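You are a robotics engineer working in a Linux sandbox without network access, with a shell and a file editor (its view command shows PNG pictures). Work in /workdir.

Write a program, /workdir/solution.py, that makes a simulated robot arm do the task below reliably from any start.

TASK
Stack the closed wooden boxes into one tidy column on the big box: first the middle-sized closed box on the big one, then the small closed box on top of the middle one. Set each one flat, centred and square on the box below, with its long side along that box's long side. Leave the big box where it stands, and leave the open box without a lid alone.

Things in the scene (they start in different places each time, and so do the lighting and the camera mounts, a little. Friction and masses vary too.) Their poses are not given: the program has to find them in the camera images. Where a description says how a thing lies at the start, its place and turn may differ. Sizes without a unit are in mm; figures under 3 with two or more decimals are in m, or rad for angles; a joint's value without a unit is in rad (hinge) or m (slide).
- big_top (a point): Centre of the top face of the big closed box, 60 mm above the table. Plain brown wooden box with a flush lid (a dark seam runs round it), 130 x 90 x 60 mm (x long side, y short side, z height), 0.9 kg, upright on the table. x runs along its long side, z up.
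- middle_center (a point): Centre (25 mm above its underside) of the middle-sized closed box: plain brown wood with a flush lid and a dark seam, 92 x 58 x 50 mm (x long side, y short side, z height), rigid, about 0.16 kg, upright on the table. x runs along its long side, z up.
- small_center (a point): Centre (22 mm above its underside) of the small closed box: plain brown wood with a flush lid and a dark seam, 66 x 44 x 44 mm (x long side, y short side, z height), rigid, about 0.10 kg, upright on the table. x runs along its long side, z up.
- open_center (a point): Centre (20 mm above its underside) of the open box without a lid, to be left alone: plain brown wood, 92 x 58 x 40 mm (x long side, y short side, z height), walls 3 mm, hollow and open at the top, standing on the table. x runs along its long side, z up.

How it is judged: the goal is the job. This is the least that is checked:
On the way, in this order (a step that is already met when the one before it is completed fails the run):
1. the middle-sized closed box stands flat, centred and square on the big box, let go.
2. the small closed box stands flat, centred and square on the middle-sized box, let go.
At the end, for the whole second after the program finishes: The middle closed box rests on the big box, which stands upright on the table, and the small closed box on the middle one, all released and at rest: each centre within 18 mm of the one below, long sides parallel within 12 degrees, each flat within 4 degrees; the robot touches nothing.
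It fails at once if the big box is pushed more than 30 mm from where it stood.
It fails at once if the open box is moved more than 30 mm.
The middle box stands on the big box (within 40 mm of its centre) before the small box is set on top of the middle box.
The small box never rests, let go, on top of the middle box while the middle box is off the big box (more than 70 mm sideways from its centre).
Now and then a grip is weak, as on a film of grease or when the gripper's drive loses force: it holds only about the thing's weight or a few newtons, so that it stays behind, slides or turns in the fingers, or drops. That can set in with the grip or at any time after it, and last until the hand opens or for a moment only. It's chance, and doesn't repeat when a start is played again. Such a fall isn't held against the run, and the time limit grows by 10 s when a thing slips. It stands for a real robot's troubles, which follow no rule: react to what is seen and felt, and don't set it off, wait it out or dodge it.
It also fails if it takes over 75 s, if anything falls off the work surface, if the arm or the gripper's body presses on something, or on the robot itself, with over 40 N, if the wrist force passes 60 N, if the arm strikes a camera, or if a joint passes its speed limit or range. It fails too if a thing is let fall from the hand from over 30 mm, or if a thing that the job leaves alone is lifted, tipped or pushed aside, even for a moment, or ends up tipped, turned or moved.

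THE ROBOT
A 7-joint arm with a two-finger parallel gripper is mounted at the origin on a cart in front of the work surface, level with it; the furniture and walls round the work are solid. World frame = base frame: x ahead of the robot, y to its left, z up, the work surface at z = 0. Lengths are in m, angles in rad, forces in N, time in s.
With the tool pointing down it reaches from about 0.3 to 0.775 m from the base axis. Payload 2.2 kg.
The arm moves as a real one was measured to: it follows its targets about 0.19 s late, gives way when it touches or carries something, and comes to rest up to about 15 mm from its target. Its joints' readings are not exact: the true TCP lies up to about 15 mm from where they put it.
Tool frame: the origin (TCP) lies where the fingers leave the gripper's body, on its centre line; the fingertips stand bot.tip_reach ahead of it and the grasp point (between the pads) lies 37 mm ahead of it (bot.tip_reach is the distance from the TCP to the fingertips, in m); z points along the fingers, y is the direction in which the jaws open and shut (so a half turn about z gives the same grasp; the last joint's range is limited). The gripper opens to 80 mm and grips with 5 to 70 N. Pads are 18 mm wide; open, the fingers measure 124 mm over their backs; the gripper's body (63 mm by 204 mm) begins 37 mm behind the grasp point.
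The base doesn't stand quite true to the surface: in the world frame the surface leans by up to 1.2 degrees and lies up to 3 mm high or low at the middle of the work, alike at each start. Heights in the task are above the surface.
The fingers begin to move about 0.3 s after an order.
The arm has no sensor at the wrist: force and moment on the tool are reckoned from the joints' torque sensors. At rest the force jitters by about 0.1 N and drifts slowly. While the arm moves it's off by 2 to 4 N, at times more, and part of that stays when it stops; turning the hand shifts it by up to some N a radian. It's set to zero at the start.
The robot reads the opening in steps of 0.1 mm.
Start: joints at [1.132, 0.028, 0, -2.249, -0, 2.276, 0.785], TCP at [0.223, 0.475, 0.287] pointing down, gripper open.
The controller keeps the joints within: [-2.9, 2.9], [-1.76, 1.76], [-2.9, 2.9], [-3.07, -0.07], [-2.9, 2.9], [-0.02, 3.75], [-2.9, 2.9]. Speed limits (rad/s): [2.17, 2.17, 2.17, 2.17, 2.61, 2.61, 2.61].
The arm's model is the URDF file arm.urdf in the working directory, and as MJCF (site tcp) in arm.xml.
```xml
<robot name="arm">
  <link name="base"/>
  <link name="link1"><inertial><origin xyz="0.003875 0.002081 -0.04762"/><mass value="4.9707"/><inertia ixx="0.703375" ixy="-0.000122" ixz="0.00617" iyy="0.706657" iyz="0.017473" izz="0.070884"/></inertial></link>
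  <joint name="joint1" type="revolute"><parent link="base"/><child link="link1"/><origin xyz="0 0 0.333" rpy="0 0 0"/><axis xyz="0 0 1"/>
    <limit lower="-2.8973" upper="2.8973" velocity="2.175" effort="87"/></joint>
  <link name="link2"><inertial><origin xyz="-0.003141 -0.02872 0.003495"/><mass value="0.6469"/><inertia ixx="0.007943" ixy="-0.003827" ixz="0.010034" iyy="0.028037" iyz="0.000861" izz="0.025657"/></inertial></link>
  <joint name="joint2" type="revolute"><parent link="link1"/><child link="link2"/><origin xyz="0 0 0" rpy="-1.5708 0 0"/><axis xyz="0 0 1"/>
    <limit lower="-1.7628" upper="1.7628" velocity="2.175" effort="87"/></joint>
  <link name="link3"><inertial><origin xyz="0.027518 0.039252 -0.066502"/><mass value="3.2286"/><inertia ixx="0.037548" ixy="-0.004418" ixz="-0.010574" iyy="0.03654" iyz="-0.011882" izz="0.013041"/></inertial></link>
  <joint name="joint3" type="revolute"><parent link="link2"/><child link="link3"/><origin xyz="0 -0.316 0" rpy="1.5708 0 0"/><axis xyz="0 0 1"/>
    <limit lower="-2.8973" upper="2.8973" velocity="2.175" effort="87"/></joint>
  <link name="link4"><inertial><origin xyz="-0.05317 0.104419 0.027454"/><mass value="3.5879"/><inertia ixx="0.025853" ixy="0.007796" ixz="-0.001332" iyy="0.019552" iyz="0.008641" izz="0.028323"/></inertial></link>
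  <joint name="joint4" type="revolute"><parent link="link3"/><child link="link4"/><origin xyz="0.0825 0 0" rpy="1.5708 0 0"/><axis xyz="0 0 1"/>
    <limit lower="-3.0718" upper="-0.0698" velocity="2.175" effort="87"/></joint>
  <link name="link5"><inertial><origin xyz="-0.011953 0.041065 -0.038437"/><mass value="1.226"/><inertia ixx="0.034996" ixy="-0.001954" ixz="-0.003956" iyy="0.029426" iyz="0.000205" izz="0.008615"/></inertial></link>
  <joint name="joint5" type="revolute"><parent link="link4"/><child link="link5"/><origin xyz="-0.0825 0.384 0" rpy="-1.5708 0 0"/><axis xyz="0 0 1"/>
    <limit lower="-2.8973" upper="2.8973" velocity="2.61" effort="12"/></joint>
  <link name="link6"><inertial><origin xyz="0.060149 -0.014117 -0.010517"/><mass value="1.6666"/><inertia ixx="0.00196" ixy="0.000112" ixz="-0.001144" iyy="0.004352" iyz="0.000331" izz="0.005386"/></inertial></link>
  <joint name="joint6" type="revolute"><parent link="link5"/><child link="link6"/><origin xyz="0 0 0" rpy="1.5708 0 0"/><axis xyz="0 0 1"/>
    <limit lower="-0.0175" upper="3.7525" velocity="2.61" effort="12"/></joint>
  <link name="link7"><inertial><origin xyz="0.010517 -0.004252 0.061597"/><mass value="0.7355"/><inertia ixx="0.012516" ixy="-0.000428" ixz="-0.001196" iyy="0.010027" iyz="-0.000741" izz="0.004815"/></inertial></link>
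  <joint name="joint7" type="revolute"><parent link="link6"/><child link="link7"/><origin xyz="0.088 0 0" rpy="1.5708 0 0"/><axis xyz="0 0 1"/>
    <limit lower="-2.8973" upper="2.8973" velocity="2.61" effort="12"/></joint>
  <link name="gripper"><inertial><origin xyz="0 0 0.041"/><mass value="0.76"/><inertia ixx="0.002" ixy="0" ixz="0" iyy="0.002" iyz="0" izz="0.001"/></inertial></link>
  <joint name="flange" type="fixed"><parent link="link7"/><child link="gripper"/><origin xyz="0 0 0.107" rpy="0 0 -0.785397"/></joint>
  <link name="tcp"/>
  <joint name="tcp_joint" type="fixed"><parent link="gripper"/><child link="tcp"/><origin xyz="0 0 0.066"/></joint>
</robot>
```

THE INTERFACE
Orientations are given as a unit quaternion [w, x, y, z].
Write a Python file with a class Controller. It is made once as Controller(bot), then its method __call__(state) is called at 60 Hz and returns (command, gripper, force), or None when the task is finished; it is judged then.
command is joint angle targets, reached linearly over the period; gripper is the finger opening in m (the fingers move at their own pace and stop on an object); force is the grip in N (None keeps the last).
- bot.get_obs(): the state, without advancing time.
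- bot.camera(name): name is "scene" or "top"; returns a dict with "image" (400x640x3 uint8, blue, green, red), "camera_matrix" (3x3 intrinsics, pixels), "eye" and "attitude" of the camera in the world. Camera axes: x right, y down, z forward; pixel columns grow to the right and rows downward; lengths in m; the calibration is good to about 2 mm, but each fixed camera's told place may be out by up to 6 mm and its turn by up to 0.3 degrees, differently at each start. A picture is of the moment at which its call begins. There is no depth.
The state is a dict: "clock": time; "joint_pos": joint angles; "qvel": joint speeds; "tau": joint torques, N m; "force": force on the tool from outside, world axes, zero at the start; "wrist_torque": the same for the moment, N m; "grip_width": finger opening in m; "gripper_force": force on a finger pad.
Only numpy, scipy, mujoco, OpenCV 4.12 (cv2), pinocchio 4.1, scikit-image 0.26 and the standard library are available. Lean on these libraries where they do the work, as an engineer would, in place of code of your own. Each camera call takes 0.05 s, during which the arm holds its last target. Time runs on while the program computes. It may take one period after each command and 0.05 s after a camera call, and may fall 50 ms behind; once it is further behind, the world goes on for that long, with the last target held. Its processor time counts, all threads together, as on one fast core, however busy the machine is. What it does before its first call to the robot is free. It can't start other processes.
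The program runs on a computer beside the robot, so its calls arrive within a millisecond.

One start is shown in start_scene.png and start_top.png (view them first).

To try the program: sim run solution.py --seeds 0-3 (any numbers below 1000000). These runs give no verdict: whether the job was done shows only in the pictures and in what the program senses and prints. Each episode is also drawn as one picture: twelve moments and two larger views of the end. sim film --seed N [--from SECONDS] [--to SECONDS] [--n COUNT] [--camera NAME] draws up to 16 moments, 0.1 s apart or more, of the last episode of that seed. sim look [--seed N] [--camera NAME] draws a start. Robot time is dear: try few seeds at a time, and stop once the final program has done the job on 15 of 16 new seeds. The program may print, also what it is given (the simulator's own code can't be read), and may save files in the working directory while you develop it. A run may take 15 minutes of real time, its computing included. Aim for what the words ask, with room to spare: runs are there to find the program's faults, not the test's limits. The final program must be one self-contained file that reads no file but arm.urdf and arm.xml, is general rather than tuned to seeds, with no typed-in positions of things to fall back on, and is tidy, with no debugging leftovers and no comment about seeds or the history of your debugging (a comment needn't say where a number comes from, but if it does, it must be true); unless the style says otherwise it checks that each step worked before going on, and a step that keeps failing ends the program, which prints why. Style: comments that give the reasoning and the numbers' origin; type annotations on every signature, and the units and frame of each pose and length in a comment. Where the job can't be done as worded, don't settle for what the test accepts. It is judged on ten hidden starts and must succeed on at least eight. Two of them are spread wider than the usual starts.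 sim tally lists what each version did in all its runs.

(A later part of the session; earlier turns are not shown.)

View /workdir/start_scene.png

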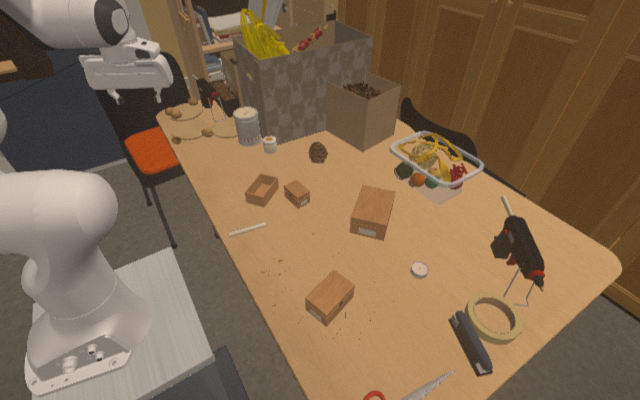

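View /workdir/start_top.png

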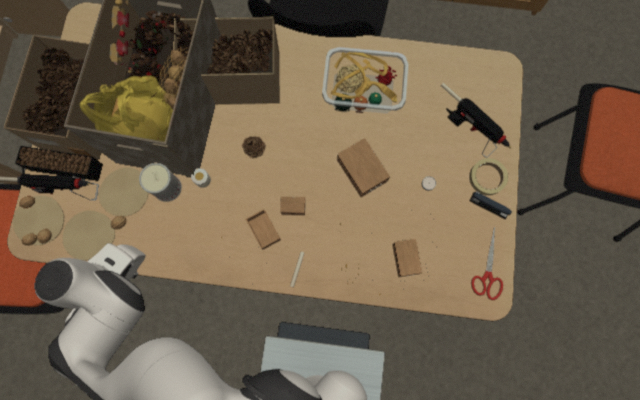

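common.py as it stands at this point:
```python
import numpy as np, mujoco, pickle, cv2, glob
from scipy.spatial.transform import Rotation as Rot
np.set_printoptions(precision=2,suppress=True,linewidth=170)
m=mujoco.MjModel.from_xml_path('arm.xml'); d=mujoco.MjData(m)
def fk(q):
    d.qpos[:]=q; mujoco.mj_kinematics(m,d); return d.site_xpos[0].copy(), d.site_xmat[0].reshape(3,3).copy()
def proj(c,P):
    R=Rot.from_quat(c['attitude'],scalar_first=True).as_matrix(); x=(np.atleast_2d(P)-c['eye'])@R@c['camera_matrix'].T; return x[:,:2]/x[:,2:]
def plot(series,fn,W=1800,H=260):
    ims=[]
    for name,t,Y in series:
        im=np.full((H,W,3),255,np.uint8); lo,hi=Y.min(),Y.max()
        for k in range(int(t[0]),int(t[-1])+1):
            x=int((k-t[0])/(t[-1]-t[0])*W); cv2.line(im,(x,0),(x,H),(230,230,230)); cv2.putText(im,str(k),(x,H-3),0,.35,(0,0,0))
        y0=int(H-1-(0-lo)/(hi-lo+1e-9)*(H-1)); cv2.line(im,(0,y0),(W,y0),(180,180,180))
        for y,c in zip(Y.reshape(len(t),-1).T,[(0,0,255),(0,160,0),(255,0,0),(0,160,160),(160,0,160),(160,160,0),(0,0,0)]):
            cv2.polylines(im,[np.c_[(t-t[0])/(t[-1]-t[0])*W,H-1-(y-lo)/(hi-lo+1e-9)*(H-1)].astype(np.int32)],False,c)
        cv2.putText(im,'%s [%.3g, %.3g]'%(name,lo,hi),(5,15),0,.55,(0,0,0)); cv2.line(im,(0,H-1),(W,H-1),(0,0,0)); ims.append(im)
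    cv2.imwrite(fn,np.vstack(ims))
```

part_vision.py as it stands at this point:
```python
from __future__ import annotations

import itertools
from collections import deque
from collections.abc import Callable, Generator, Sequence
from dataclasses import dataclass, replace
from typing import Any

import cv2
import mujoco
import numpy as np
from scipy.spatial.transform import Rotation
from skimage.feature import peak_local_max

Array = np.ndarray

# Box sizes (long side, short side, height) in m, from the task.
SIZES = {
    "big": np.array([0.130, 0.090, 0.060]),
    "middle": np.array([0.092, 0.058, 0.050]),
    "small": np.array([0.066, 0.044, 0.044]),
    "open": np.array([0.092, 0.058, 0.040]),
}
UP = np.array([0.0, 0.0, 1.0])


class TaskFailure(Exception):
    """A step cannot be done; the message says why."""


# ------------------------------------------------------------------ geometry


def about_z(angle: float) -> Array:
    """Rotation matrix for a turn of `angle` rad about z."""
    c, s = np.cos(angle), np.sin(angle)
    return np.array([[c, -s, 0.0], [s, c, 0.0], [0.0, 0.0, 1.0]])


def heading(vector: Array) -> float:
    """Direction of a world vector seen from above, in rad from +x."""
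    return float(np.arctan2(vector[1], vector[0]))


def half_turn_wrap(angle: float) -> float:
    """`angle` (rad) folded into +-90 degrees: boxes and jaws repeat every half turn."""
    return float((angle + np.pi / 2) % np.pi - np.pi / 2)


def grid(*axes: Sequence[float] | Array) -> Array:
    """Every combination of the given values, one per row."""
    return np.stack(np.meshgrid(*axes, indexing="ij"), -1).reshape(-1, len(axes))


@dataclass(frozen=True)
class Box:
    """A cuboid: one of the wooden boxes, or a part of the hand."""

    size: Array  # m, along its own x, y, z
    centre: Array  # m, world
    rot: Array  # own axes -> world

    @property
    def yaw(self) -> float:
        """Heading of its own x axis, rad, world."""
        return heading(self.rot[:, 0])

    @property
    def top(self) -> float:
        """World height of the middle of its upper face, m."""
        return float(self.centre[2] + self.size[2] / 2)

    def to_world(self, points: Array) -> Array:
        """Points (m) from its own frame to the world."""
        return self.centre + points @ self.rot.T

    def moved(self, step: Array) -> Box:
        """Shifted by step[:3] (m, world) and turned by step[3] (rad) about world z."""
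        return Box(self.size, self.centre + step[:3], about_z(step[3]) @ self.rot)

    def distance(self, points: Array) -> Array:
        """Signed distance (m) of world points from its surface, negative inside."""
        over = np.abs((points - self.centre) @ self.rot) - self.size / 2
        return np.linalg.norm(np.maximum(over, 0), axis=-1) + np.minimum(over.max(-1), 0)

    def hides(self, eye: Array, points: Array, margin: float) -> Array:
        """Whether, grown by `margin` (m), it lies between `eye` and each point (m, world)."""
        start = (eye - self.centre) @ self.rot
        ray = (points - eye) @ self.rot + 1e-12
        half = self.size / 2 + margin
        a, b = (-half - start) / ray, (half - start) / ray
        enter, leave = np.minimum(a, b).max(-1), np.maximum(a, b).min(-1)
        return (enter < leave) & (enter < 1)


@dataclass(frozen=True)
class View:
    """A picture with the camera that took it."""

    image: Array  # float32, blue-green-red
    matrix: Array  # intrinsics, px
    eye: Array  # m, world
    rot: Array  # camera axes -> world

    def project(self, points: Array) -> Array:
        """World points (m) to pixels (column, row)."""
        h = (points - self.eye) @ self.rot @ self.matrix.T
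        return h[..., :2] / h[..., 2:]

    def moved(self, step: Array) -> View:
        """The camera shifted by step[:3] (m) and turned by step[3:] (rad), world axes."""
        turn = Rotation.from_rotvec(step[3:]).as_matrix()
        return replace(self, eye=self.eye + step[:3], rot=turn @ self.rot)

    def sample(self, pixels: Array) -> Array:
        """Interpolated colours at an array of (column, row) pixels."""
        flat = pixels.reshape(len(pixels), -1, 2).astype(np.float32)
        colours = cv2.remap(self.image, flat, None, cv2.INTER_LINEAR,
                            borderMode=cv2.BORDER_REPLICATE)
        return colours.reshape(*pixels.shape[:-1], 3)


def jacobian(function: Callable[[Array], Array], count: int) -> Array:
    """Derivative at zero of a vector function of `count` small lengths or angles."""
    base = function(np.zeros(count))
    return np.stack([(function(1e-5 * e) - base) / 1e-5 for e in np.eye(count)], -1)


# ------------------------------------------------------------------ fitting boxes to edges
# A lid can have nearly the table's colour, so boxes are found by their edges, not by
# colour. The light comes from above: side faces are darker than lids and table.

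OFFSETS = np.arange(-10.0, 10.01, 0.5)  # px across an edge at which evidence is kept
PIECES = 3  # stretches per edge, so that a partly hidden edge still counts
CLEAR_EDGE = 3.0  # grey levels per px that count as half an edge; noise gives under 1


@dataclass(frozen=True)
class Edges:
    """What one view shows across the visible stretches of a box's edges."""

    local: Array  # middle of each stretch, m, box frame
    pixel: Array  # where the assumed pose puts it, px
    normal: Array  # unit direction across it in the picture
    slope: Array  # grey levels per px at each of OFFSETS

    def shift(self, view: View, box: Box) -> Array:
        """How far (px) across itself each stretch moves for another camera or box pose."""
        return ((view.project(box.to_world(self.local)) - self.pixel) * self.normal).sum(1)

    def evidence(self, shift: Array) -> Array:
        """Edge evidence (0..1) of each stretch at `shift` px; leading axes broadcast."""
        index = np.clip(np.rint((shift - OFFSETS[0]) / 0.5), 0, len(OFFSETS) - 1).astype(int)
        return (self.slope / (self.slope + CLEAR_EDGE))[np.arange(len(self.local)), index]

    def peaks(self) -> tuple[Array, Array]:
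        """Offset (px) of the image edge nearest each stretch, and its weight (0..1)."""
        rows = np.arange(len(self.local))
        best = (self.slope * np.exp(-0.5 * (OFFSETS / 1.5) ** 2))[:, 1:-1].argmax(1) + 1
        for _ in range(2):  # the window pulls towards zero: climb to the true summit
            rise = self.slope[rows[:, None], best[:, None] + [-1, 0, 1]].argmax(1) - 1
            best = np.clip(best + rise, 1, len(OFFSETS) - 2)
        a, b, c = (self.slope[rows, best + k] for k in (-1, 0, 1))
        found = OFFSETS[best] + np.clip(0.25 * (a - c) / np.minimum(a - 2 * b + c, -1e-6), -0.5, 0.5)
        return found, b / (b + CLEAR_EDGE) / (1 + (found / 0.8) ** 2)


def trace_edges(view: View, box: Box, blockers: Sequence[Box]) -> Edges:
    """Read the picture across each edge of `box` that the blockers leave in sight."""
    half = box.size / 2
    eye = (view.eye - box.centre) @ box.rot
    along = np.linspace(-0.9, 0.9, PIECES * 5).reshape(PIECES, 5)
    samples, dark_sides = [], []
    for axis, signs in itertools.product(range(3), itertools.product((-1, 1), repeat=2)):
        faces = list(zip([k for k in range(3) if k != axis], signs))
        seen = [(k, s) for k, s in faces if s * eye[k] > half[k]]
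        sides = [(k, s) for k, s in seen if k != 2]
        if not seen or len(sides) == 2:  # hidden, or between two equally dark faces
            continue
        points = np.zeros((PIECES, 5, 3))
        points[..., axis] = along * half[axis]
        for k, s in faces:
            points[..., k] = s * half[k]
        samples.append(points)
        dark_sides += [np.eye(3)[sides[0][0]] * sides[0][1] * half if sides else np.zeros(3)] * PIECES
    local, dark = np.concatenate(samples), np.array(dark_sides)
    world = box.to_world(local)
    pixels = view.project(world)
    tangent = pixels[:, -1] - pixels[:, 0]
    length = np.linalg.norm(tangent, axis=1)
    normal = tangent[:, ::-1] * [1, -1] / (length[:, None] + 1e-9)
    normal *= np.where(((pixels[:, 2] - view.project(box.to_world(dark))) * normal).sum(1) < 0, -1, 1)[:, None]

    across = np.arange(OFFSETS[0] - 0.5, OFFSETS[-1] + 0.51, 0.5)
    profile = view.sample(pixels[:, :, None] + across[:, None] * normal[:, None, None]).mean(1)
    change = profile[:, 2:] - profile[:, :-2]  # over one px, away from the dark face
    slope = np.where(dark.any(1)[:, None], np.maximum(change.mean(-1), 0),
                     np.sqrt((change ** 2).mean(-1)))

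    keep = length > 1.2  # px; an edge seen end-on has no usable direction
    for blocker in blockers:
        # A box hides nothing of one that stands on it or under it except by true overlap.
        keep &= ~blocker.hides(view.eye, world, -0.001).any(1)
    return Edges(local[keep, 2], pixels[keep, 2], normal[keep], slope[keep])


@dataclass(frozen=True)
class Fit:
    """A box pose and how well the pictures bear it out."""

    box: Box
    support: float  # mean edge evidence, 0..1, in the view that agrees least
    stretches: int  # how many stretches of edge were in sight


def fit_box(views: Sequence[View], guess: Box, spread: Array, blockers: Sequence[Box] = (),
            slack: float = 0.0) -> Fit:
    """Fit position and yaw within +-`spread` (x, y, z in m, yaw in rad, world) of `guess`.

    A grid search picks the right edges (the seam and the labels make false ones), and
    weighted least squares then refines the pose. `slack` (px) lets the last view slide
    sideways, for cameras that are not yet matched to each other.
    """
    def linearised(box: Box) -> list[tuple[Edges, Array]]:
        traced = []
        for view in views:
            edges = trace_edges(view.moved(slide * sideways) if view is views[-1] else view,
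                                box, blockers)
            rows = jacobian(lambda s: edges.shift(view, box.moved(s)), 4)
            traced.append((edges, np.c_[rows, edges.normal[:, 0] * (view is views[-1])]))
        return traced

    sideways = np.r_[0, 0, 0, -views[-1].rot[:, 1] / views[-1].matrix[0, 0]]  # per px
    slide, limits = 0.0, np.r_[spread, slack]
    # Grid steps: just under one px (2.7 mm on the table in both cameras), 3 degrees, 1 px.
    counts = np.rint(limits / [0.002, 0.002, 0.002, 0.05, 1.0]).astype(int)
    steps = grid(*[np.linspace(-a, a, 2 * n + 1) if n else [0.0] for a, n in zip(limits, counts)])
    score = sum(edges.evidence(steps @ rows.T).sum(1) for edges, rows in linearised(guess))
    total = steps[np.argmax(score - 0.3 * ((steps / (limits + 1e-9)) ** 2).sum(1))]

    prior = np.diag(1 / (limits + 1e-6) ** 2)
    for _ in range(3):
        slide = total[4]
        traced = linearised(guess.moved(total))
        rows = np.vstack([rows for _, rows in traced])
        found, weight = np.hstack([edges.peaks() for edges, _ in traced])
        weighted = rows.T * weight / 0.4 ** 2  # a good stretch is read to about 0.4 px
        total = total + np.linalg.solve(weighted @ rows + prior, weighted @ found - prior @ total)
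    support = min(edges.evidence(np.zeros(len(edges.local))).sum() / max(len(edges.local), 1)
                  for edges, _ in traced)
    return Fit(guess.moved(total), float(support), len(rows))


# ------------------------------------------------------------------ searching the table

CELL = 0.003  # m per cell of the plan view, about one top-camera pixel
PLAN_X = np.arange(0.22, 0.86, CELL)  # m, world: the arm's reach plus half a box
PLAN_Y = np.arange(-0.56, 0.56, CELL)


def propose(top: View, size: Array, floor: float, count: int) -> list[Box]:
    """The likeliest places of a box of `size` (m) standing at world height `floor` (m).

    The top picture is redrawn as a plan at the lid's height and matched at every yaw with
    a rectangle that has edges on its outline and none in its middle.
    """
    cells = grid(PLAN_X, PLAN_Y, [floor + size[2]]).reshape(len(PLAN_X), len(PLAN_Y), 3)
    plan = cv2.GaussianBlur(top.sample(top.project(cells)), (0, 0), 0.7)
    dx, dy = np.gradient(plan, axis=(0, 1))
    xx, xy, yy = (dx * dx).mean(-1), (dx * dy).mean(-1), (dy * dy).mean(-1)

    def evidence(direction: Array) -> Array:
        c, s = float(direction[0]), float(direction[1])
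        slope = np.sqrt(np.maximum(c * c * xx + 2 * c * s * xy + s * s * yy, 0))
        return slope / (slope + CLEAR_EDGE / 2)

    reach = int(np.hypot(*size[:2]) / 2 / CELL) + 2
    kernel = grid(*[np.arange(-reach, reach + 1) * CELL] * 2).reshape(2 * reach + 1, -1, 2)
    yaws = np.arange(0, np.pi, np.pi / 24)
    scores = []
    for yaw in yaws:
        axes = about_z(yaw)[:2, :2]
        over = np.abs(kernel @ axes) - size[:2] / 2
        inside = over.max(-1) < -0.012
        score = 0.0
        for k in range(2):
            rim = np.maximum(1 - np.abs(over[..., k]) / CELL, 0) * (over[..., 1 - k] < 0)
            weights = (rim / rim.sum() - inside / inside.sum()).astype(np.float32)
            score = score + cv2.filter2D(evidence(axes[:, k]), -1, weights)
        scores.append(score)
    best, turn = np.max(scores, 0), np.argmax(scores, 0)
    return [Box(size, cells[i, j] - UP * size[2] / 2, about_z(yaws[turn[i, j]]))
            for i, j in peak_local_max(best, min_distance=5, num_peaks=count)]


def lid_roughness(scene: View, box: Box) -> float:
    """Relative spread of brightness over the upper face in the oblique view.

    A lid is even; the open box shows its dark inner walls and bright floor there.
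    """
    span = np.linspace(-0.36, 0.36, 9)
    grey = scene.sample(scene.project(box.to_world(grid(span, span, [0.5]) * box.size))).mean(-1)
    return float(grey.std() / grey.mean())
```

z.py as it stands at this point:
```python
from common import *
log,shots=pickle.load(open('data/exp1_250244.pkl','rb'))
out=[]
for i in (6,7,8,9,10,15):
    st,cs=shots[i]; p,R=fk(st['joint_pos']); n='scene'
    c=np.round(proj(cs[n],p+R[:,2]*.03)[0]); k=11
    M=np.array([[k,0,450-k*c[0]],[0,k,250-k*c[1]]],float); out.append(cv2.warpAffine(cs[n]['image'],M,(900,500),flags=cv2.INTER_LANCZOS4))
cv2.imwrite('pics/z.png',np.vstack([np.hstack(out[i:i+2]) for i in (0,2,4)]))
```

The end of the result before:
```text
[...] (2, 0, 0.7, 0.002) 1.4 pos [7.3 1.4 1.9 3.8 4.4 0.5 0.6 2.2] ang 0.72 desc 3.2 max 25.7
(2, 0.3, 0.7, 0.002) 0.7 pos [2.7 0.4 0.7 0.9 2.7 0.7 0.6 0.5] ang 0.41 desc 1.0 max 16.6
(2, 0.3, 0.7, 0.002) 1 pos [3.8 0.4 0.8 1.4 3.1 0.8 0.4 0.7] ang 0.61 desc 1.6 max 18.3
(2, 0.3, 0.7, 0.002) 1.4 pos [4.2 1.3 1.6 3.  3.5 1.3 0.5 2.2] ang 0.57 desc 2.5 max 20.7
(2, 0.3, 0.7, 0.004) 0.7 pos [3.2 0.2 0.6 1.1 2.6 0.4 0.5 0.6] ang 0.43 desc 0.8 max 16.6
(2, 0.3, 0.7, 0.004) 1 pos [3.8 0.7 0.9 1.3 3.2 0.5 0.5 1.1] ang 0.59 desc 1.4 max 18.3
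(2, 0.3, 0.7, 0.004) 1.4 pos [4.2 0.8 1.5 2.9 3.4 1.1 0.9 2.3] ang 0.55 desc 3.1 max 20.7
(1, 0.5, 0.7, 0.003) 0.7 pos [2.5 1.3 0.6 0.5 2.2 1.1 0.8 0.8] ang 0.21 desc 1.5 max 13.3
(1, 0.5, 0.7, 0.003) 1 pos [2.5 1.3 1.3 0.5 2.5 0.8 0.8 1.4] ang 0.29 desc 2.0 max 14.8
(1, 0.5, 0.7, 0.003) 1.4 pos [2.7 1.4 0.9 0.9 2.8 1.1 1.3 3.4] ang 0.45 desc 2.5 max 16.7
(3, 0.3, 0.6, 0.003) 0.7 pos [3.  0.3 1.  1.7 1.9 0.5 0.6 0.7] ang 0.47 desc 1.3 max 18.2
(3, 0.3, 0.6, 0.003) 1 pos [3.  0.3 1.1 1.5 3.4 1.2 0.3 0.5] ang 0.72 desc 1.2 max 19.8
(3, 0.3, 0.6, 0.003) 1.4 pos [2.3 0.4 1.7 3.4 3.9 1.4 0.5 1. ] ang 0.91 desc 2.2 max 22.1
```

```bash
cd /workdir; python3 - <<'E'
s=open('part_vision.py').read()
a=s.index("    reach = int(np.hypot"); b=s.index("    best, turn = np.max")
s=s[:a]+'''    pad = int(np.hypot(*size[:2]) / 2 / CELL) + 2

    def mean_at(padded: Array, spots: Array) -> Array:
        """For every cell, the mean of the plan at the given offsets (m, world) from it."""
        return sum(padded[i:i + len(PLAN_X), j:j + len(PLAN_Y)]
                   for i, j in np.rint(spots / CELL).astype(int) + pad) / len(spots)

    along = np.linspace(-0.42, 0.42, 8)
    rims = grid([-0.5, 0.5], along), grid(along, [-0.5, 0.5])
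    inside = grid(*[[-0.25, 0.0, 0.25]] * 2)
    yaws = np.arange(0, np.pi, np.pi / 24)
    scores = np.zeros((len(yaws), len(PLAN_X), len(PLAN_Y)), np.float32)
    for score, yaw in zip(scores, yaws):
        axes = about_z(yaw)[:2, :2]
        for rim, direction in zip(rims, axes.T):
            padded = np.pad(evidence(direction), pad)
            score += mean_at(padded, rim * size[:2] @ axes.T) - mean_at(padded, inside * size[:2] @ axes.T)
'''+s[b:]
s+='''

def overlaps(box: Box, others: Sequence[Box]) -> bool:
    """Whether the core of `box` reaches into one of the others."""
    core = box.to_world(grid(*[[-0.3, 0.0, 0.3]] * 3) * box.size)
    return any(other.distance(core).min() < 0 for other in others)


MIN_SUPPORT = 0.5  # in sample pictures real boxes scored 0.55 to 0.87, clutter under 0.5
LID_ROUGHNESS = 0.10  # in sample pictures lids gave at most 0.1, the open box at least 0.11


def identify_boxes(top: View, scene: View) -> dict[str, Box]:
    """Find all four boxes on the table, with the cameras as told."""
    found: dict[str, Box] = {}
    proposals: dict[tuple[float, ...], list[Box]] = {}
    # Largest first, because a corner of a large box can pass for a small one.
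    for name in ("big", "middle", "open", "small"):
        size = SIZES[name]
        footprint = tuple(size[:2])
        if footprint not in proposals:
            proposals[footprint] = propose(top, size, 0.0, 5)
        best, best_merit = None, -np.inf
        for spot in proposals[footprint]:
            guess = Box(size, np.r_[spot.centre[:2], size[2] / 2], spot.rot)
            if overlaps(guess, list(found.values())):
                continue
            # Camera errors and the table's lean add up to some 20 mm of apparent height.
            fit = fit_box([top, scene], guess, np.array([0.006, 0.006, 0.02, 0.1]),
                          list(found.values()), slack=4.0)
            rough = lid_roughness(scene, fit.box)
            merit = fit.support + 2 * (min(rough, LID_ROUGHNESS) if name == "open" else -rough)
            if fit.support > MIN_SUPPORT and merit > best_merit:
                best, best_merit = fit.box, merit
        if best is None:
            raise TaskFailure(f"the {name} box is not to be seen on the table")
        found[name] = best
    return found


def match_cameras(views: Sequence[View], boxes: Sequence[Box]) -> tuple[Array, list[Box], Array]:
    """Adjust the cameras and the boxes together, so that both pictures tell one story.

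    Returns a correction per camera (see View.moved), the boxes, and the table's plane as
    (height in m under the middle of the work, slope along x, slope along y), world frame.
    """
    # Standard deviations: the task's bounds (6 mm, 0.3 deg; 3 mm, 1.2 deg) over sqrt(3).
    sigma = np.r_[([0.0035] * 3 + [0.003] * 3) * len(views), 0.0017, 0.012, 0.012,
                  [0.02, 0.02, 0.02, 0.2] * len(boxes)]
    plane = slice(6 * len(views), 6 * len(views) + 3)
    x = np.zeros(len(sigma))
    for round_ in range(4):
        cameras = [view.moved(x[6 * i:6 * i + 6]) for i, view in enumerate(views)]
        placed = [box.moved(step) for box, step in zip(boxes, x[plane.stop:].reshape(-1, 4))]
        hessian, pull = np.diag(sigma ** -2), -x / sigma ** 2
        for b, box in enumerate(placed):
            own = slice(plane.stop + 4 * b, plane.stop + 4 * b + 4)
            others = placed[:b] + placed[b + 1:]
            # While the cameras still disagree, each view needs a pose of its own to trace.
            for i, camera in enumerate(cameras):
                seen = box if round_ else fit_box([camera], box, np.array([0.012, 0.012, 0, 0]), others).box
                edges = trace_edges(camera, seen, others)
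                found, weight = edges.peaks()
                rows = np.zeros((len(found), len(x)))
                rows[:, 6 * i:6 * i + 6] = jacobian(lambda s: edges.shift(camera.moved(s), box), 6)
                rows[:, own] = jacobian(lambda s: edges.shift(camera, box.moved(s)), 4)
                hessian += rows.T * weight / 0.4 ** 2 @ rows
                pull += rows.T * weight / 0.4 ** 2 @ (found - edges.shift(camera, box))
            row = np.zeros(len(x))  # every box stands on the one plane, within 0.5 mm
            row[plane], row[own.start + 2] = -plane_terms(box.centre), 1.0
            gap = box.centre[2] - box.size[2] / 2 - plane_terms(box.centre) @ x[plane]
            hessian += np.outer(row, row) / 0.0005 ** 2
            pull -= row * gap / 0.0005 ** 2
        x += np.linalg.solve(hessian, pull)
    placed = [box.moved(step) for box, step in zip(boxes, x[plane.stop:].reshape(-1, 4))]
    return x[:plane.start].reshape(-1, 6), placed, x[plane]


def plane_terms(point: Array) -> Array:
    """Multipliers of the table plane's three numbers at a world point (m)."""
    return np.array([1.0, point[0] - PLAN_X.mean(), point[1] - PLAN_Y.mean()])


# ------------------------------------------------------------------ seeing the hand


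def locate_dark(view: View, shapes: Sequence[Array]) -> tuple[Array, float]:
    """Where dark grey convex shapes (corner points in m, world) really are in the picture.

    Returns their shift from the expected place (px) and the edge evidence there (0..1).
    """
    spots, normals = [], []
    for shape in shapes:
        hull = cv2.convexHull(view.project(shape).astype(np.float32))[:, 0].astype(float)
        for a, b in zip(hull, np.roll(hull, -1, 0)):
            length = np.linalg.norm(b - a)
            normal = (b - a)[::-1] * [1, -1] / length
            normal *= np.sign(normal @ (a - hull.mean(0)))
            for t in (np.arange(round(length)) + 0.5) / max(round(length), 1):
                spots.append(a + t * (b - a))
                normals.append(normal)
    stride = max(1, len(spots) // 50)
    spots, normals = np.array(spots[::stride]), np.array(normals[::stride])

    def tone(pixels: Array) -> Array:
        """Brightness, with brown counted as bright so that shaded wood is not mistaken."""
        colour = view.sample(pixels)
        return colour[..., 1] + np.abs(colour[..., 2] - colour[..., 0])

    shift = np.zeros(2)
    for reach, count in ((14.0, 29), (1.0, 11)):
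        shifts = shift + grid(*[np.linspace(-reach, reach, count)] * 2)
        at = spots + shifts[:, None]
        inner, outer = tone(at - 0.9 * normals), tone(at + 0.9 * normals)
        # Contrast saturates, or the bright table would outpull the grey finger beside it.
        scores = np.tanh((outer - inner) / (0.5 * inner + 1)).mean(1)
        shift = shifts[scores.argmax()]
    return shift, float(scores.max())
'''
open('part_vision.py','w').write(s)
E
cat > tv.py <<'E'
from common import *
import time
from part_vision import *
cv2.setNumThreads(1)
def mk(c): return View(cv2.GaussianBlur(c['image'].astype(np.float32),(0,0),0.6),c['camera_matrix'],c['eye'],Rot.from_quat(c['attitude'],scalar_first=True).as_matrix())
def crop(v,boxes,c,k=4,W=200):
    c=v.project(c); M=np.array([[k,0,W/2-k*c[0]],[0,k,W/2-k*c[1]]]); im=cv2.warpAffine(np.clip(v.image*1.15,0,255).astype(np.uint8),M,(W,W),flags=cv2.INTER_CUBIC)
    for b in boxes:
        for u in v.project(b.to_world(grid(*[[-.5,.5]]*3)*b.size)): cv2.circle(im,tuple(np.round((u-c)*k+W/2).astype(int)),1,(0,255,0),-1)
    return im
if __name__=='__main__':
  rows=[];pl=[]
  for f in sorted(glob.glob('data/s*'))[:]:
    D=pickle.load(open(f,'rb')); V=[mk(D['top']),mk(D['scene'])]
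    t=time.process_time(); B=identify_boxes(*V); t1=time.process_time(); c,P,plane=match_cameras(V,list(B.values())); t2=time.process_time()
    V=[v.moved(x) for v,x in zip(V,c)]; pl.append(plane)
    F=[fit_box(V,b,np.array([.004,.004,.004,.05]),[o for o in P if o is not b]) for b in P]
    print(f,'%.2f %.2f'%(t1-t,t2-t1),(c.ravel()*1e3).round(),plane*1e3,np.array([x.support for x in F]),np.array([lid_roughness(V[1],b) for b in P]),np.array([np.linalg.norm(x.box.centre-b.centre) for x,b in zip(F,P)]).max().round(4))
    rows.append(np.hstack([crop(v,[b],b.centre,3.3,220) for v in V for b in P]))
  print(np.mean(pl,0)*1e3,np.std(pl,0)*1e3)
  cv2.imwrite('pics/z.png',np.vstack([rows[i] for i in (0,2,5,9,12,13,16,19)]))
  log,shots=pickle.load(open('data/exp1_250244.pkl','rb'))
  for st,cs in shots[2:]:
    p,R=fk(st['joint_pos']); w=st['grip_width']/2; s=mk(cs['scene']); t=mk(cs['top'])
    pads=[p+grid([-.009,.009],[k*w,k*(w+.008)],[.028,.046])@R.T for k in(-1,1)]
    a=np.linspace(0,2*np.pi,24,endpoint=False); cap=[p+np.c_[.031*np.cos(a),.031*np.sin(a),a*0-.247]@R.T]
    ray=p-s.eye; ray/=np.linalg.norm(ray[:2])
    print(p,'%.2f'%abs(ray@R[:,1]),locate_dark(s,pads),locate_dark(t,cap))
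E
OMP_NUM_THREADS=1 python3 tv.py
```

View /workdir/pics/z.png

```text
data/s000.pkl 1.39 0.09 [-1. -0.  2.  1.  0.  0.  1.  0.  0. -1. -0. -1.] [-0.62  3.15  0.13] [0.72 0.79 0.71 0.66] [0.02 0.02 0.19 0.02] 0.0002
Traceback (most recent call last):
  File "/workdir/tv.py", line 15, in <module>
    t=time.process_time(); B=identify_boxes(*V); t1=time.process_time(); c,P,plane=match_cameras(V,list(B.values())); t2=time.process_time()
                             ~~~~~~~~~~~~~~^^^^
  File "/workdir/part_vision.py", line 342, in identify_boxes
    raise TaskFailure(f"the {name} box is not to be seen on the table")
part_vision.TaskFailure: the open box is not to be seen on the table
```

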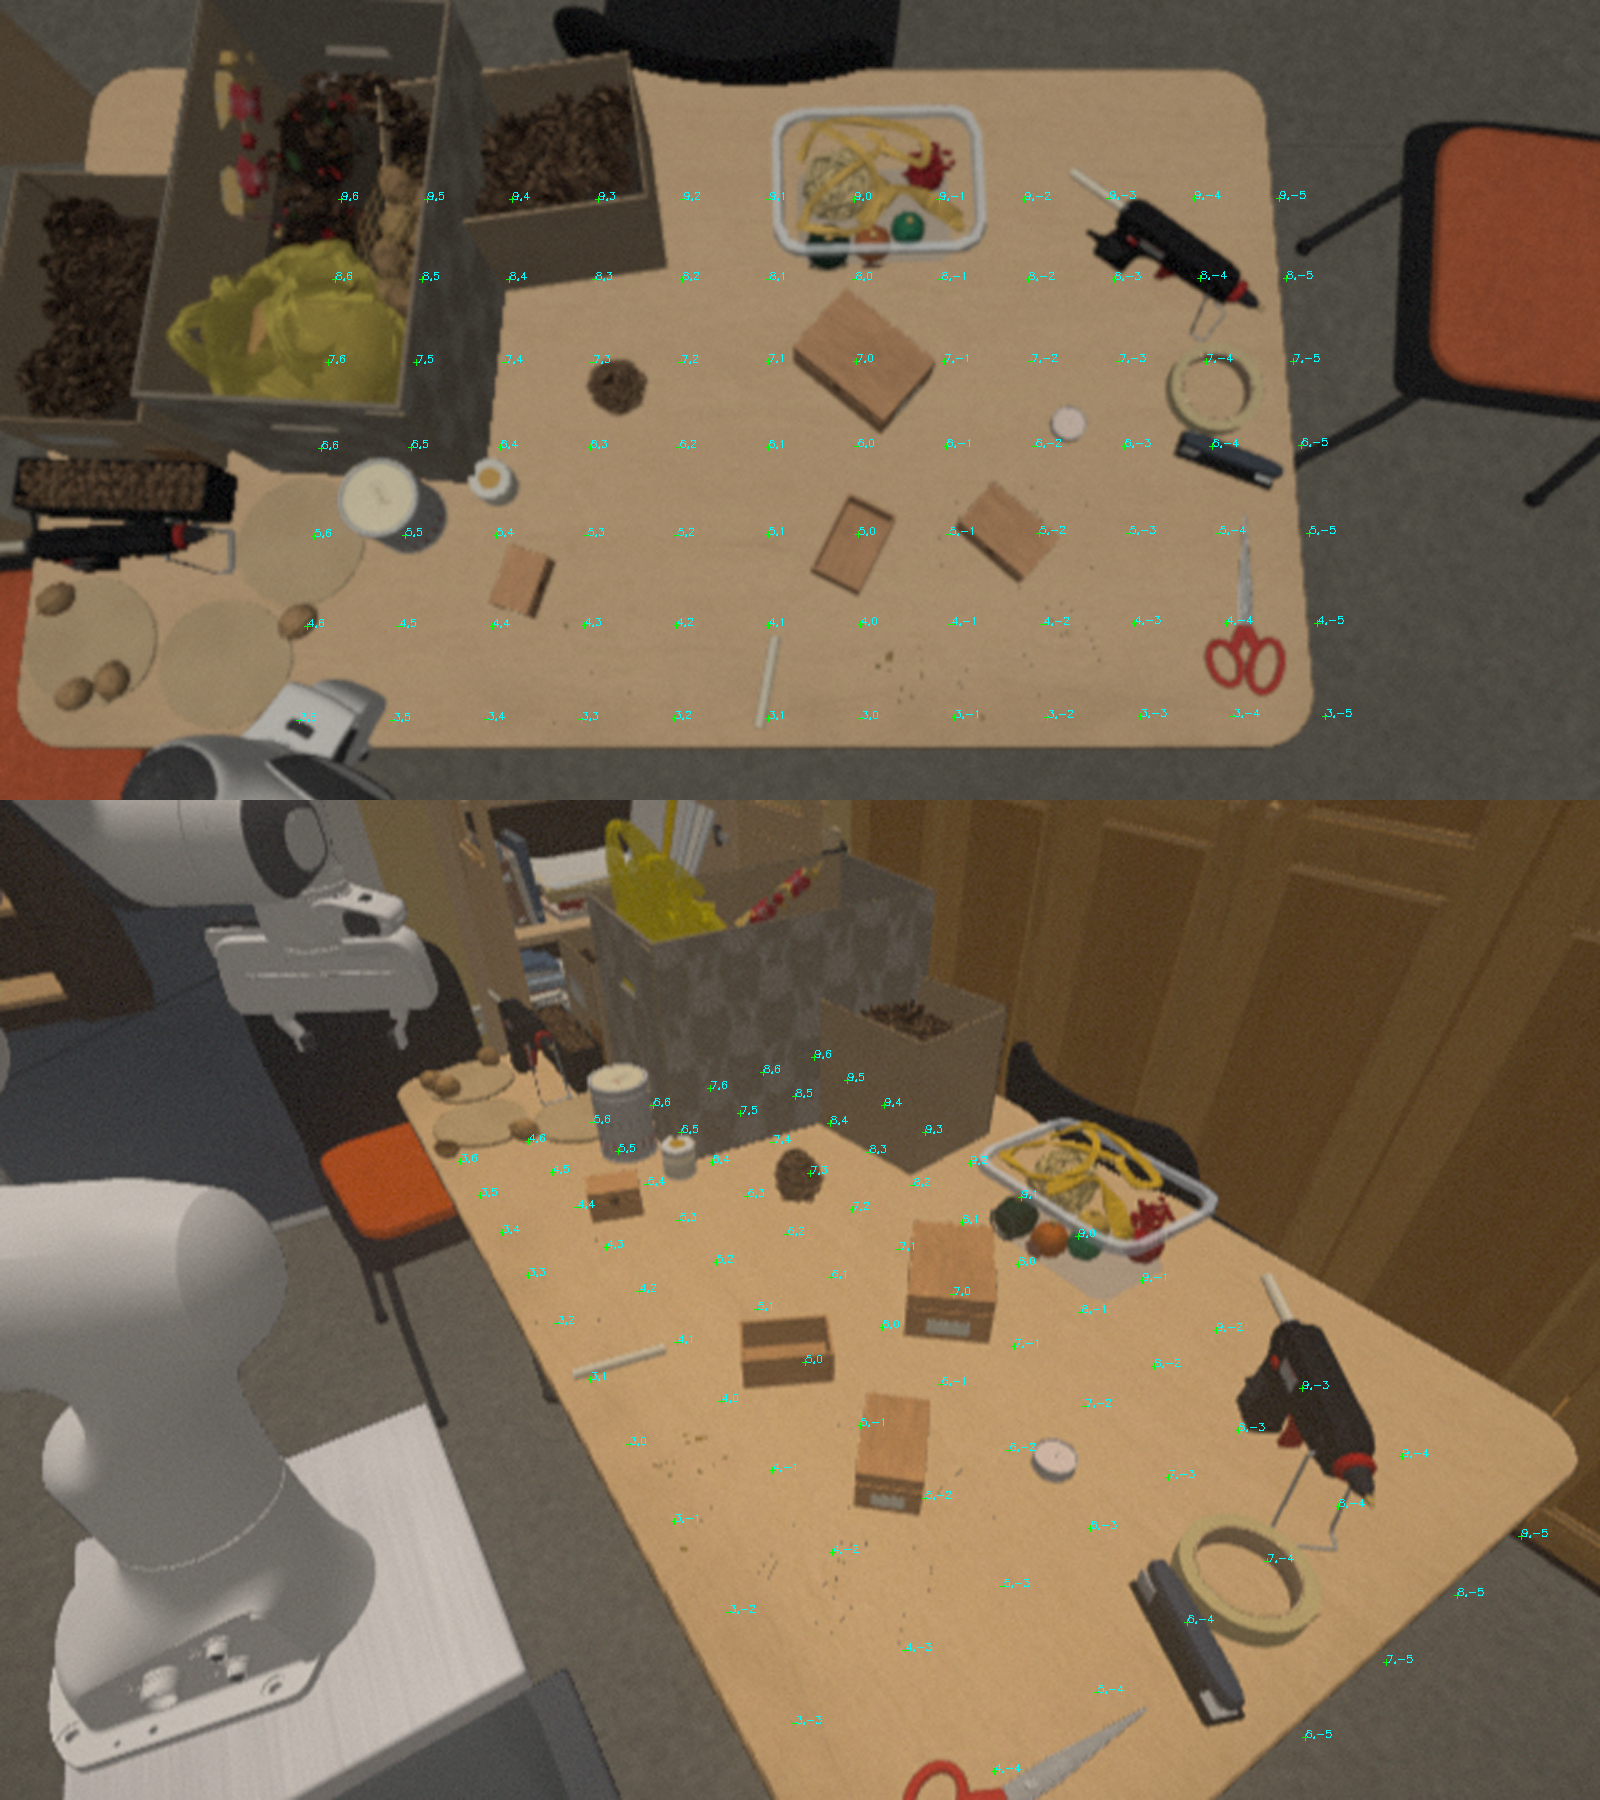

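```bash
cd /workdir; cat > z.py <<'E'
from tv import *
for s in range(20):
  D=pickle.load(open('data/s%03d.pkl'%s,'rb')); V=[mk(D['top']),mk(D['scene'])]
  for n in ('middle','open'):
    o=''
    for spot in propose(V[0],SIZES['middle'],0,3):
        g=Box(SIZES[n],np.r_[spot.centre[:2],SIZES[n][2]/2],spot.rot)
        F=fit_box(V,g,np.array([.006,.006,.02,.1]),slack=4.); o+=' | %s s%.2f r%.2f'%(((F.box.centre-[0,0,SIZES[n][2]/2])*1e3).round(),F.support,lid_roughness(V[1],F.box))
    print(s,n,o)
E
OMP_NUM_THREADS=1 python3 z.py
```

```text
0 middle  | [485.   6. -11.] s0.71 r0.19 | [ 647. -390.  -15.] s0.45 r0.21 | [ 497. -159.   -1.] s0.79 r0.02
0 open  | [485.   7.  -1.] s0.71 r0.19 | [ 646. -392.  -10.] s0.43 r0.17 | [ 496. -159.    8.] s0.72 r0.02
1 middle  | [431. 339.  -7.] s0.81 r0.02 | [ 448. -239.   13.] s0.28 r0.25 | [ 641. -372.  -23.] s0.27 r0.13
1 open  | [431. 338.   2.] s0.77 r0.01 | [ 443. -242.  -10.] s0.45 r0.17 | [ 647. -374.  -24.] s0.33 r0.11
2 middle  | [459. 249. -16.] s0.73 r0.25 | [ 536. -143.   -3.] s0.72 r0.06 | [538. 510. -11.] s0.52 r0.12
2 open  | [458. 249.  -5.] s0.74 r0.25 | [ 535. -143.    6.] s0.71 r0.05 | [542. 515. -16.] s0.48 r0.12
3 middle  | [452. 225. -14.] s0.76 r0.30 | [459.  -6.   2.] s0.70 r0.02 | [531. 503. -11.] s0.46 r0.06
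3 open  | [452. 224.  -3.] s0.87 r0.30 | [458.  -6.  10.] s0.70 r0.02 | [533. 506. -10.] s0.45 r0.06
4 middle  | [492. 129.  -5.] s0.71 r0.01 | [ 445. -176.  -15.] s0.78 r0.22 | [ 636. -387.  -19.] s0.41 r0.19
4 open  | [492. 128.   5.] s0.71 r0.01 | [ 444. -176.   -5.] s0.73 r0.22 | [ 635. -386.   -4.] s0.44 r0.20
5 middle  | [334.   2. -15.] s0.55 r0.30 | [ 512. -293.    3.] s0.83 r0.02 | [534. 506. -13.] s0.50 r0.10
5 open  | [334.   2.  -5.] s0.55 r0.30 | [ 512. -293.   11.] s0.83 r0.02 | [535. 508. -10.] s0.50 r0.10
6 middle  | [473. 230.  -4.] s0.72 r0.25 | [ 385. -242.   11.] s0.69 r0.02 | [527. 504.  -1.] s0.46 r0.05
6 open  | [472. 229.   7.] s0.84 r0.25 | [ 385. -242.   19.] s0.69 r0.02 | [529. 507.  -0.] s0.42 r0.05
7 middle  | [416. 203. -13.] s0.69 r0.12 | [ 460. -113.   -1.] s0.81 r0.01 | [528. 506.  -7.] s0.53 r0.08
7 open  | [415. 203.  -2.] s0.69 r0.11 | [ 459. -113.    8.] s0.79 r0.01 | [529. 508.  -4.] s0.49 r0.06
8 middle  | [ 395. -276.    5.] s0.84 r0.01 | [455. 206. -13.] s0.75 r0.15 | [ 639. -394.   -0.] s0.45 r0.22
8 open  | [ 394. -276.   13.] s0.83 r0.01 | [454. 206.  -2.] s0.81 r0.15 | [ 642. -393.   -0.] s0.45 r0.18
9 middle  | [569. 297.  -4.] s0.83 r0.08 | [407. -13. -17.] s0.68 r0.29 | [538. 513.  -5.] s0.42 r0.10
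9 open  | [568. 297.   5.] s0.80 r0.10 | [406. -12.  -7.] s0.60 r0.29 | [542. 515. -18.] s0.42 r0.10
10 middle  | [423. 197.  -8.] s0.69 r0.14 | [ 402. -241.    4.] s0.72 r0.02 | [ 640. -385.   -9.] s0.39 r0.16
10 open  | [422. 197.   3.] s0.84 r0.13 | [ 402. -240.   13.] s0.69 r0.02 | [ 639. -384.    0.] s0.43 r0.17
11 middle  | [433. -50.  -1.] s0.65 r0.02 | [ 441. -199.  -11.] s0.74 r0.20 | [ 628. -388.  -20.] s0.41 r0.21
11 open  | [433. -50.   9.] s0.65 r0.02 | [ 440. -199.   -1.] s0.74 r0.20 | [ 634. -391.   -4.] s0.45 r0.16
12 middle  | [545. 301. -13.] s0.75 r0.03 | [ 445. -174.  -22.] s0.73 r0.28 | [535. 513. -20.] s0.47 r0.07
12 open  | [545. 300.  -3.] s0.80 r0.03 | [ 445. -173.  -12.] s0.73 r0.27 | [537. 517. -21.] s0.44 r0.07
13 middle  | [401.  19. -20.] s0.71 r0.23 | [443. 310. -10.] s0.72 r0.02 | [ 656. -386.   15.] s0.14 r0.23
13 open  | [401.  19. -10.] s0.68 r0.23 | [443. 309.  -1.] s0.73 r0.02 | [ 659. -389.    5.] s0.23 r0.26
14 middle  | [ 460. -228.   -2.] s0.75 r0.01 | [429. 256. -14.] s0.67 r0.13 | [ 641. -385.   -7.] s0.40 r0.18
14 open  | [ 459. -228.    7.] s0.74 r0.01 | [429. 255.  -3.] s0.82 r0.13 | [ 643. -386.   -8.] s0.47 r0.14
15 middle  | [454.  18. -22.] s0.70 r0.25 | [ 563. -126.  -10.] s0.73 r0.02 | [ 647. -391.  -20.] s0.37 r0.24
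15 open  | [453.  18. -12.] s0.69 r0.25 | [ 562. -126.   -1.] s0.68 r0.02 | [ 646. -388.  -18.] s0.37 r0.19
16 middle  | [ 382. -189.   -1.] s0.71 r0.27 | [516. 166.   3.] s0.82 r0.01 | [ 631. -392.  -23.] s0.46 r0.21
16 open  | [ 381. -188.   10.] s0.72 r0.26 | [516. 166.  12.] s0.79 r0.01 | [ 626. -390.  -13.] s0.39 r0.27
17 middle  | [ 496. -238.   -4.] s0.72 r0.19 | [438.  22.   3.] s0.66 r0.03 | [ 639. -391.  -26.] s0.38 r0.20
17 open  | [ 496. -238.    6.] s0.71 r0.19 | [437.  22.  12.] s0.65 r0.03 | [ 638. -390.  -18.] s0.40 r0.24
18 middle  | [ 482. -245.  -22.] s0.75 r0.22 | [524. -89.  -9.] s0.82 r0.02 | [ 634. -376.  -17.] s0.31 r0.20
18 open  | [ 482. -246.  -14.] s0.76 r0.21 | [524. -89.  -0.] s0.79 r0.02 | [ 640. -384.    3.] s0.27 r0.20
19 middle  | [507. 233. -15.] s0.83 r0.05 | [ 473. -161.  -25.] s0.80 r0.22 | [ 646. -381.  -11.] s0.30 r0.22
19 open  | [506. 232.  -5.] s0.74 r0.04 | [ 472. -161.  -16.] s0.76 r0.22 | [ 648. -386.  -18.] s0.44 r0.19
```

```bash
cd /workdir; python3 - <<'E'
s=open('part_vision.py').read()
s=s.replace("inside = grid(*[[-0.25, 0.0, 0.25]] * 2)","inside = grid([-0.2, 0.0, 0.2], [-0.1, 0.0, 0.1])  # clear of the open box's inner walls")
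a=s.index("    proposals: dict"); b=s.index("            if overlaps(guess")
s=s[:a]+'''    # Largest first, because a corner of a large box can pass for a small one.
    for name in ("big", "middle", "open", "small"):
        best, best_merit = None, -np.inf
        for guess in propose(top, SIZES[name], 0.0, 5):
'''+s[b:]
s=s.replace("np.array([0.006, 0.006, 0.02, 0.1])","np.array([0.008, 0.008, 0.02, 0.1])")
open('part_vision.py','w').write(s)
E
OMP_NUM_THREADS=1 python3 tv.py
```

```text
data/s000.pkl 2.18 0.10 [-1. -0.  2.  1.  0.  0.  1.  0.  0. -1. -0. -1.] [-0.61  3.12  0.13] [0.72 0.79 0.71 0.66] [0.02 0.02 0.19 0.02] 0.0002
data/s001.pkl 1.77 0.09 [ 1. -0.  4. -2. -2.  1. -2.  1.  4.  2.  2. -0.] [-2.07  8.97  5.64] [0.84 0.81 0.87 0.7 ] [0.02 0.02 0.18 0.01] 0.0005
data/s002.pkl 1.51 0.09 [-1.  1.  3.  2.  2.  1.  2. -1.  4. -0. -1. -2.] [-1.71  6.67 -2.64] [0.76 0.72 0.74 0.71] [0.02 0.02 0.28 0.02] 0.0004
data/s003.pkl 1.91 0.12 [-0.  3.  3.  3. -0. -0.  0. -4.  6.  1.  2.  0.] [-1.91  7.21 -9.16] [0.75 0.7  0.87 0.7 ] [0.01 0.02 0.31 0.02] 0.0003
data/s004.pkl 1.86 0.11 [-0. -0.  8. -1. -2.  3. -0.  0.  2.  1.  1. -3.] [-2.32  6.3   1.87] [0.84 0.71 0.77 0.82] [0.02 0.01 0.21 0.02] 0.0004
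data/s005.pkl 2.53 0.11 [-0.  0.  4.  1. -1.  5. -0. -0.  3.  1.  1. -5.] [-1.68 11.92 -1.72] [0.77 0.84 0.55 0.81] [0.02 0.02 0.3  0.01] 0.0003
data/s006.pkl 1.90 0.09 [ 0.  2.  4.  2. -1. -0. -1. -2.  0. -2.  1.  0.] [-0.84  8.67 -7.02] [0.83 0.74 0.85 0.66] [0.02 0.02 0.25 0.02] 0.0003
data/s007.pkl 1.43 0.12 [-0.  1.  4.  2. -0. -2. -0. -2.  4. -1.  0.  2.] [-1.98  4.64 -2.07] [0.87 0.8  0.69 0.83] [0.02 0.01 0.12 0.01] 0.0002
data/s008.pkl 1.75 0.09 [ 1.  1.  5.  1. -2. -0. -1. -2.  4.  0.  2.  1.] [-1.96  4.69 -9.1 ] [0.75 0.85 0.81 0.71] [0.01 0.01 0.16 0.01] 0.0005
data/s009.pkl 2.12 0.10 [-2.  1.  3.  1.  2.  1.  3. -1.  3. -0.  1. -2.] [-1.35 14.04 -0.51] [0.85 0.83 0.63 0.78] [0.02 0.02 0.31 0.02] 0.0007
data/s010.pkl 2.14 0.11 [-0.  0.  4.  1. -0.  0. -0. -0. -0. -0.  3. -0.] [-0.79  4.81 -2.43] [0.85 0.72 0.84 0.74] [0.02 0.02 0.14 0.01] 0.0002
data/s011.pkl 2.75 0.12 [ 1.  2.  3. -0. -2.  2. -1. -2.  4.  2. -0. -2.] [-1.62 11.57  0.95] [0.81 0.65 0.78 0.68] [0.02 0.02 0.21 0.02] 0.0014
data/s012.pkl 3.72 0.11 [-0.  0.  6. -1. -0.  2. -0. -0.  6.  2.  1. -2.] [-3.01 11.72 -1.91] [0.85 0.75 0.73 0.69] [0.02 0.03 0.27 0.01] 0.0011
data/s013.pkl 3.12 0.21 [-2. -0.  3.  1.  3. -1.  3.  0.  2.  1.  0.  0.] [-1.38 11.45 -3.91] [0.78 0.73 0.68 0.75] [0.02 0.02 0.23 0.03] 0.0003
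data/s014.pkl 3.44 0.16 [ 0. -1.  4.  1.  1. -1. -0.  0.  2. -1.  1.  1.] [-1.27  5.73 -3.55] [0.84 0.75 0.82 0.72] [0.02 0.01 0.13 0.01] 0.0003
data/s015.pkl 2.40 0.14 [-0. -1.  4.  1.  0. -0.  0.  1.  6.  1.  1.  0.] [-2.58  7.96  0.96] [0.79 0.73 0.69 0.81] [0.02 0.02 0.25 0.01] 0.0005
data/s016.pkl 2.29 0.09 [ 2.  3.  3.  4. -2.  1. -3. -4.  7.  0.  1. -0.] [-2.13 10.17  3.65] [0.85 0.83 0.87 0.68] [0.02 0.01 0.26 0.01] 0.0005
data/s017.pkl 2.04 0.10 [ 1.  1.  5.  1. -3.  3. -2. -1.  2.  1.  2. -2.] [-1.57  4.33  0.01] [0.84 0.66 0.71 0.68] [0.02 0.03 0.2  0.01] 0.0008
data/s018.pkl 1.97 0.09 [-1. -0.  7. -1. -1. -1.  1.  1.  4.  2.  2.  1.] [-2.71  8.8   6.22] [0.85 0.82 0.76 0.68] [0.02 0.02 0.21 0.01] 0.0011
data/s019.pkl 1.60 0.09 [-2. -0.  6. -1.  1.  1.  3.  0.  4.  2. -2. -2.] [-2.62  6.36 -1.24] [0.86 0.83 0.79 0.81] [0.02 0.02 0.23 0.02] 0.0005
[-1.81  7.96 -1.29] [0.64 3.   4.03]
[ 0.49 -0.    0.15] 0.82 (array([-2.6,  2.2]), 0.49726372957229614) (array([ 1.2, -0.6]), 0.8900859951972961)
[0.49 0.   0.15] 0.98 (array([  2.4, -12.8]), 0.2959326505661011) (array([ 1. , -0.6]), 0.8932269215583801)
[0.49 0.   0.15] 1.00 (array([-5.6, -7. ]), 0.24552243947982788) (array([ 1.2, -0.6]), 0.8910945057868958)
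[0.49 0.   0.15] 0.87 (array([-3.,  2.]), 0.45005708932876587) (array([ 1.2, -0.8]), 0.887662947177887)
[0.49 0.   0.15] 0.61 (array([-2.4,  1.8]), 0.6378355026245117) (array([ 1.2, -0.8]), 0.892083466053009)
[0.49 0.   0.15] 0.26 (array([-3.,  2.]), 0.6955796480178833) (array([ 1.2, -0.8]), 0.8861697316169739)
[0.49 0.   0.15] 0.13 (array([-2.8,  2. ]), 0.7027650475502014) (array([ 1. , -0.6]), 0.8869815468788147)
[0.49 0.   0.15] 0.51 (array([-2.4,  2.2]), 0.6452993750572205) (array([ 1.2, -0.6]), 0.8940944075584412)
[0.49 0.   0.15] 0.80 (array([-2.8,  2.2]), 0.505799412727356) (array([ 1.2, -0.6]), 0.8922958970069885)
[0.42 0.25 0.14] 0.44 (array([-2. ,  1.6]), 0.6690654158592224) (array([ 1.8, -2. ]), 0.8749237656593323)
[0.41 0.25 0.14] 0.89 (array([-1.8,  1.8]), 0.5349918007850647) (array([ 1.8, -2. ]), 0.8599500060081482)
[ 0.65 -0.    0.17] 0.05 (array([-2.6,  2.4]), 0.7203632593154907) (array([ 1.4, -0.2]), 0.8635542392730713)
[ 0.65 -0.    0.17] 1.00 (array([ -8.4, -13. ]), 0.2261032611131668) (array([ 1.2, -0.2]), 0.8654870390892029)
[ 0.42 -0.3   0.13] 0.10 (array([-4.6,  0.4]), 0.4965982437133789) (array([-0.6,  0.4]), 0.8757675290107727)
[ 0.42 -0.3   0.13] 1.01 (array([0. , 6.2]), 0.23108114302158356) (array([-0.4,  0.4]), 0.8617897033691406)
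[ 0.42 -0.3   0.13] 1.01 (array([  7.4, -13.6]), 0.3583073019981384) (array([-0.6,  0.4]), 0.862043559551239)
```

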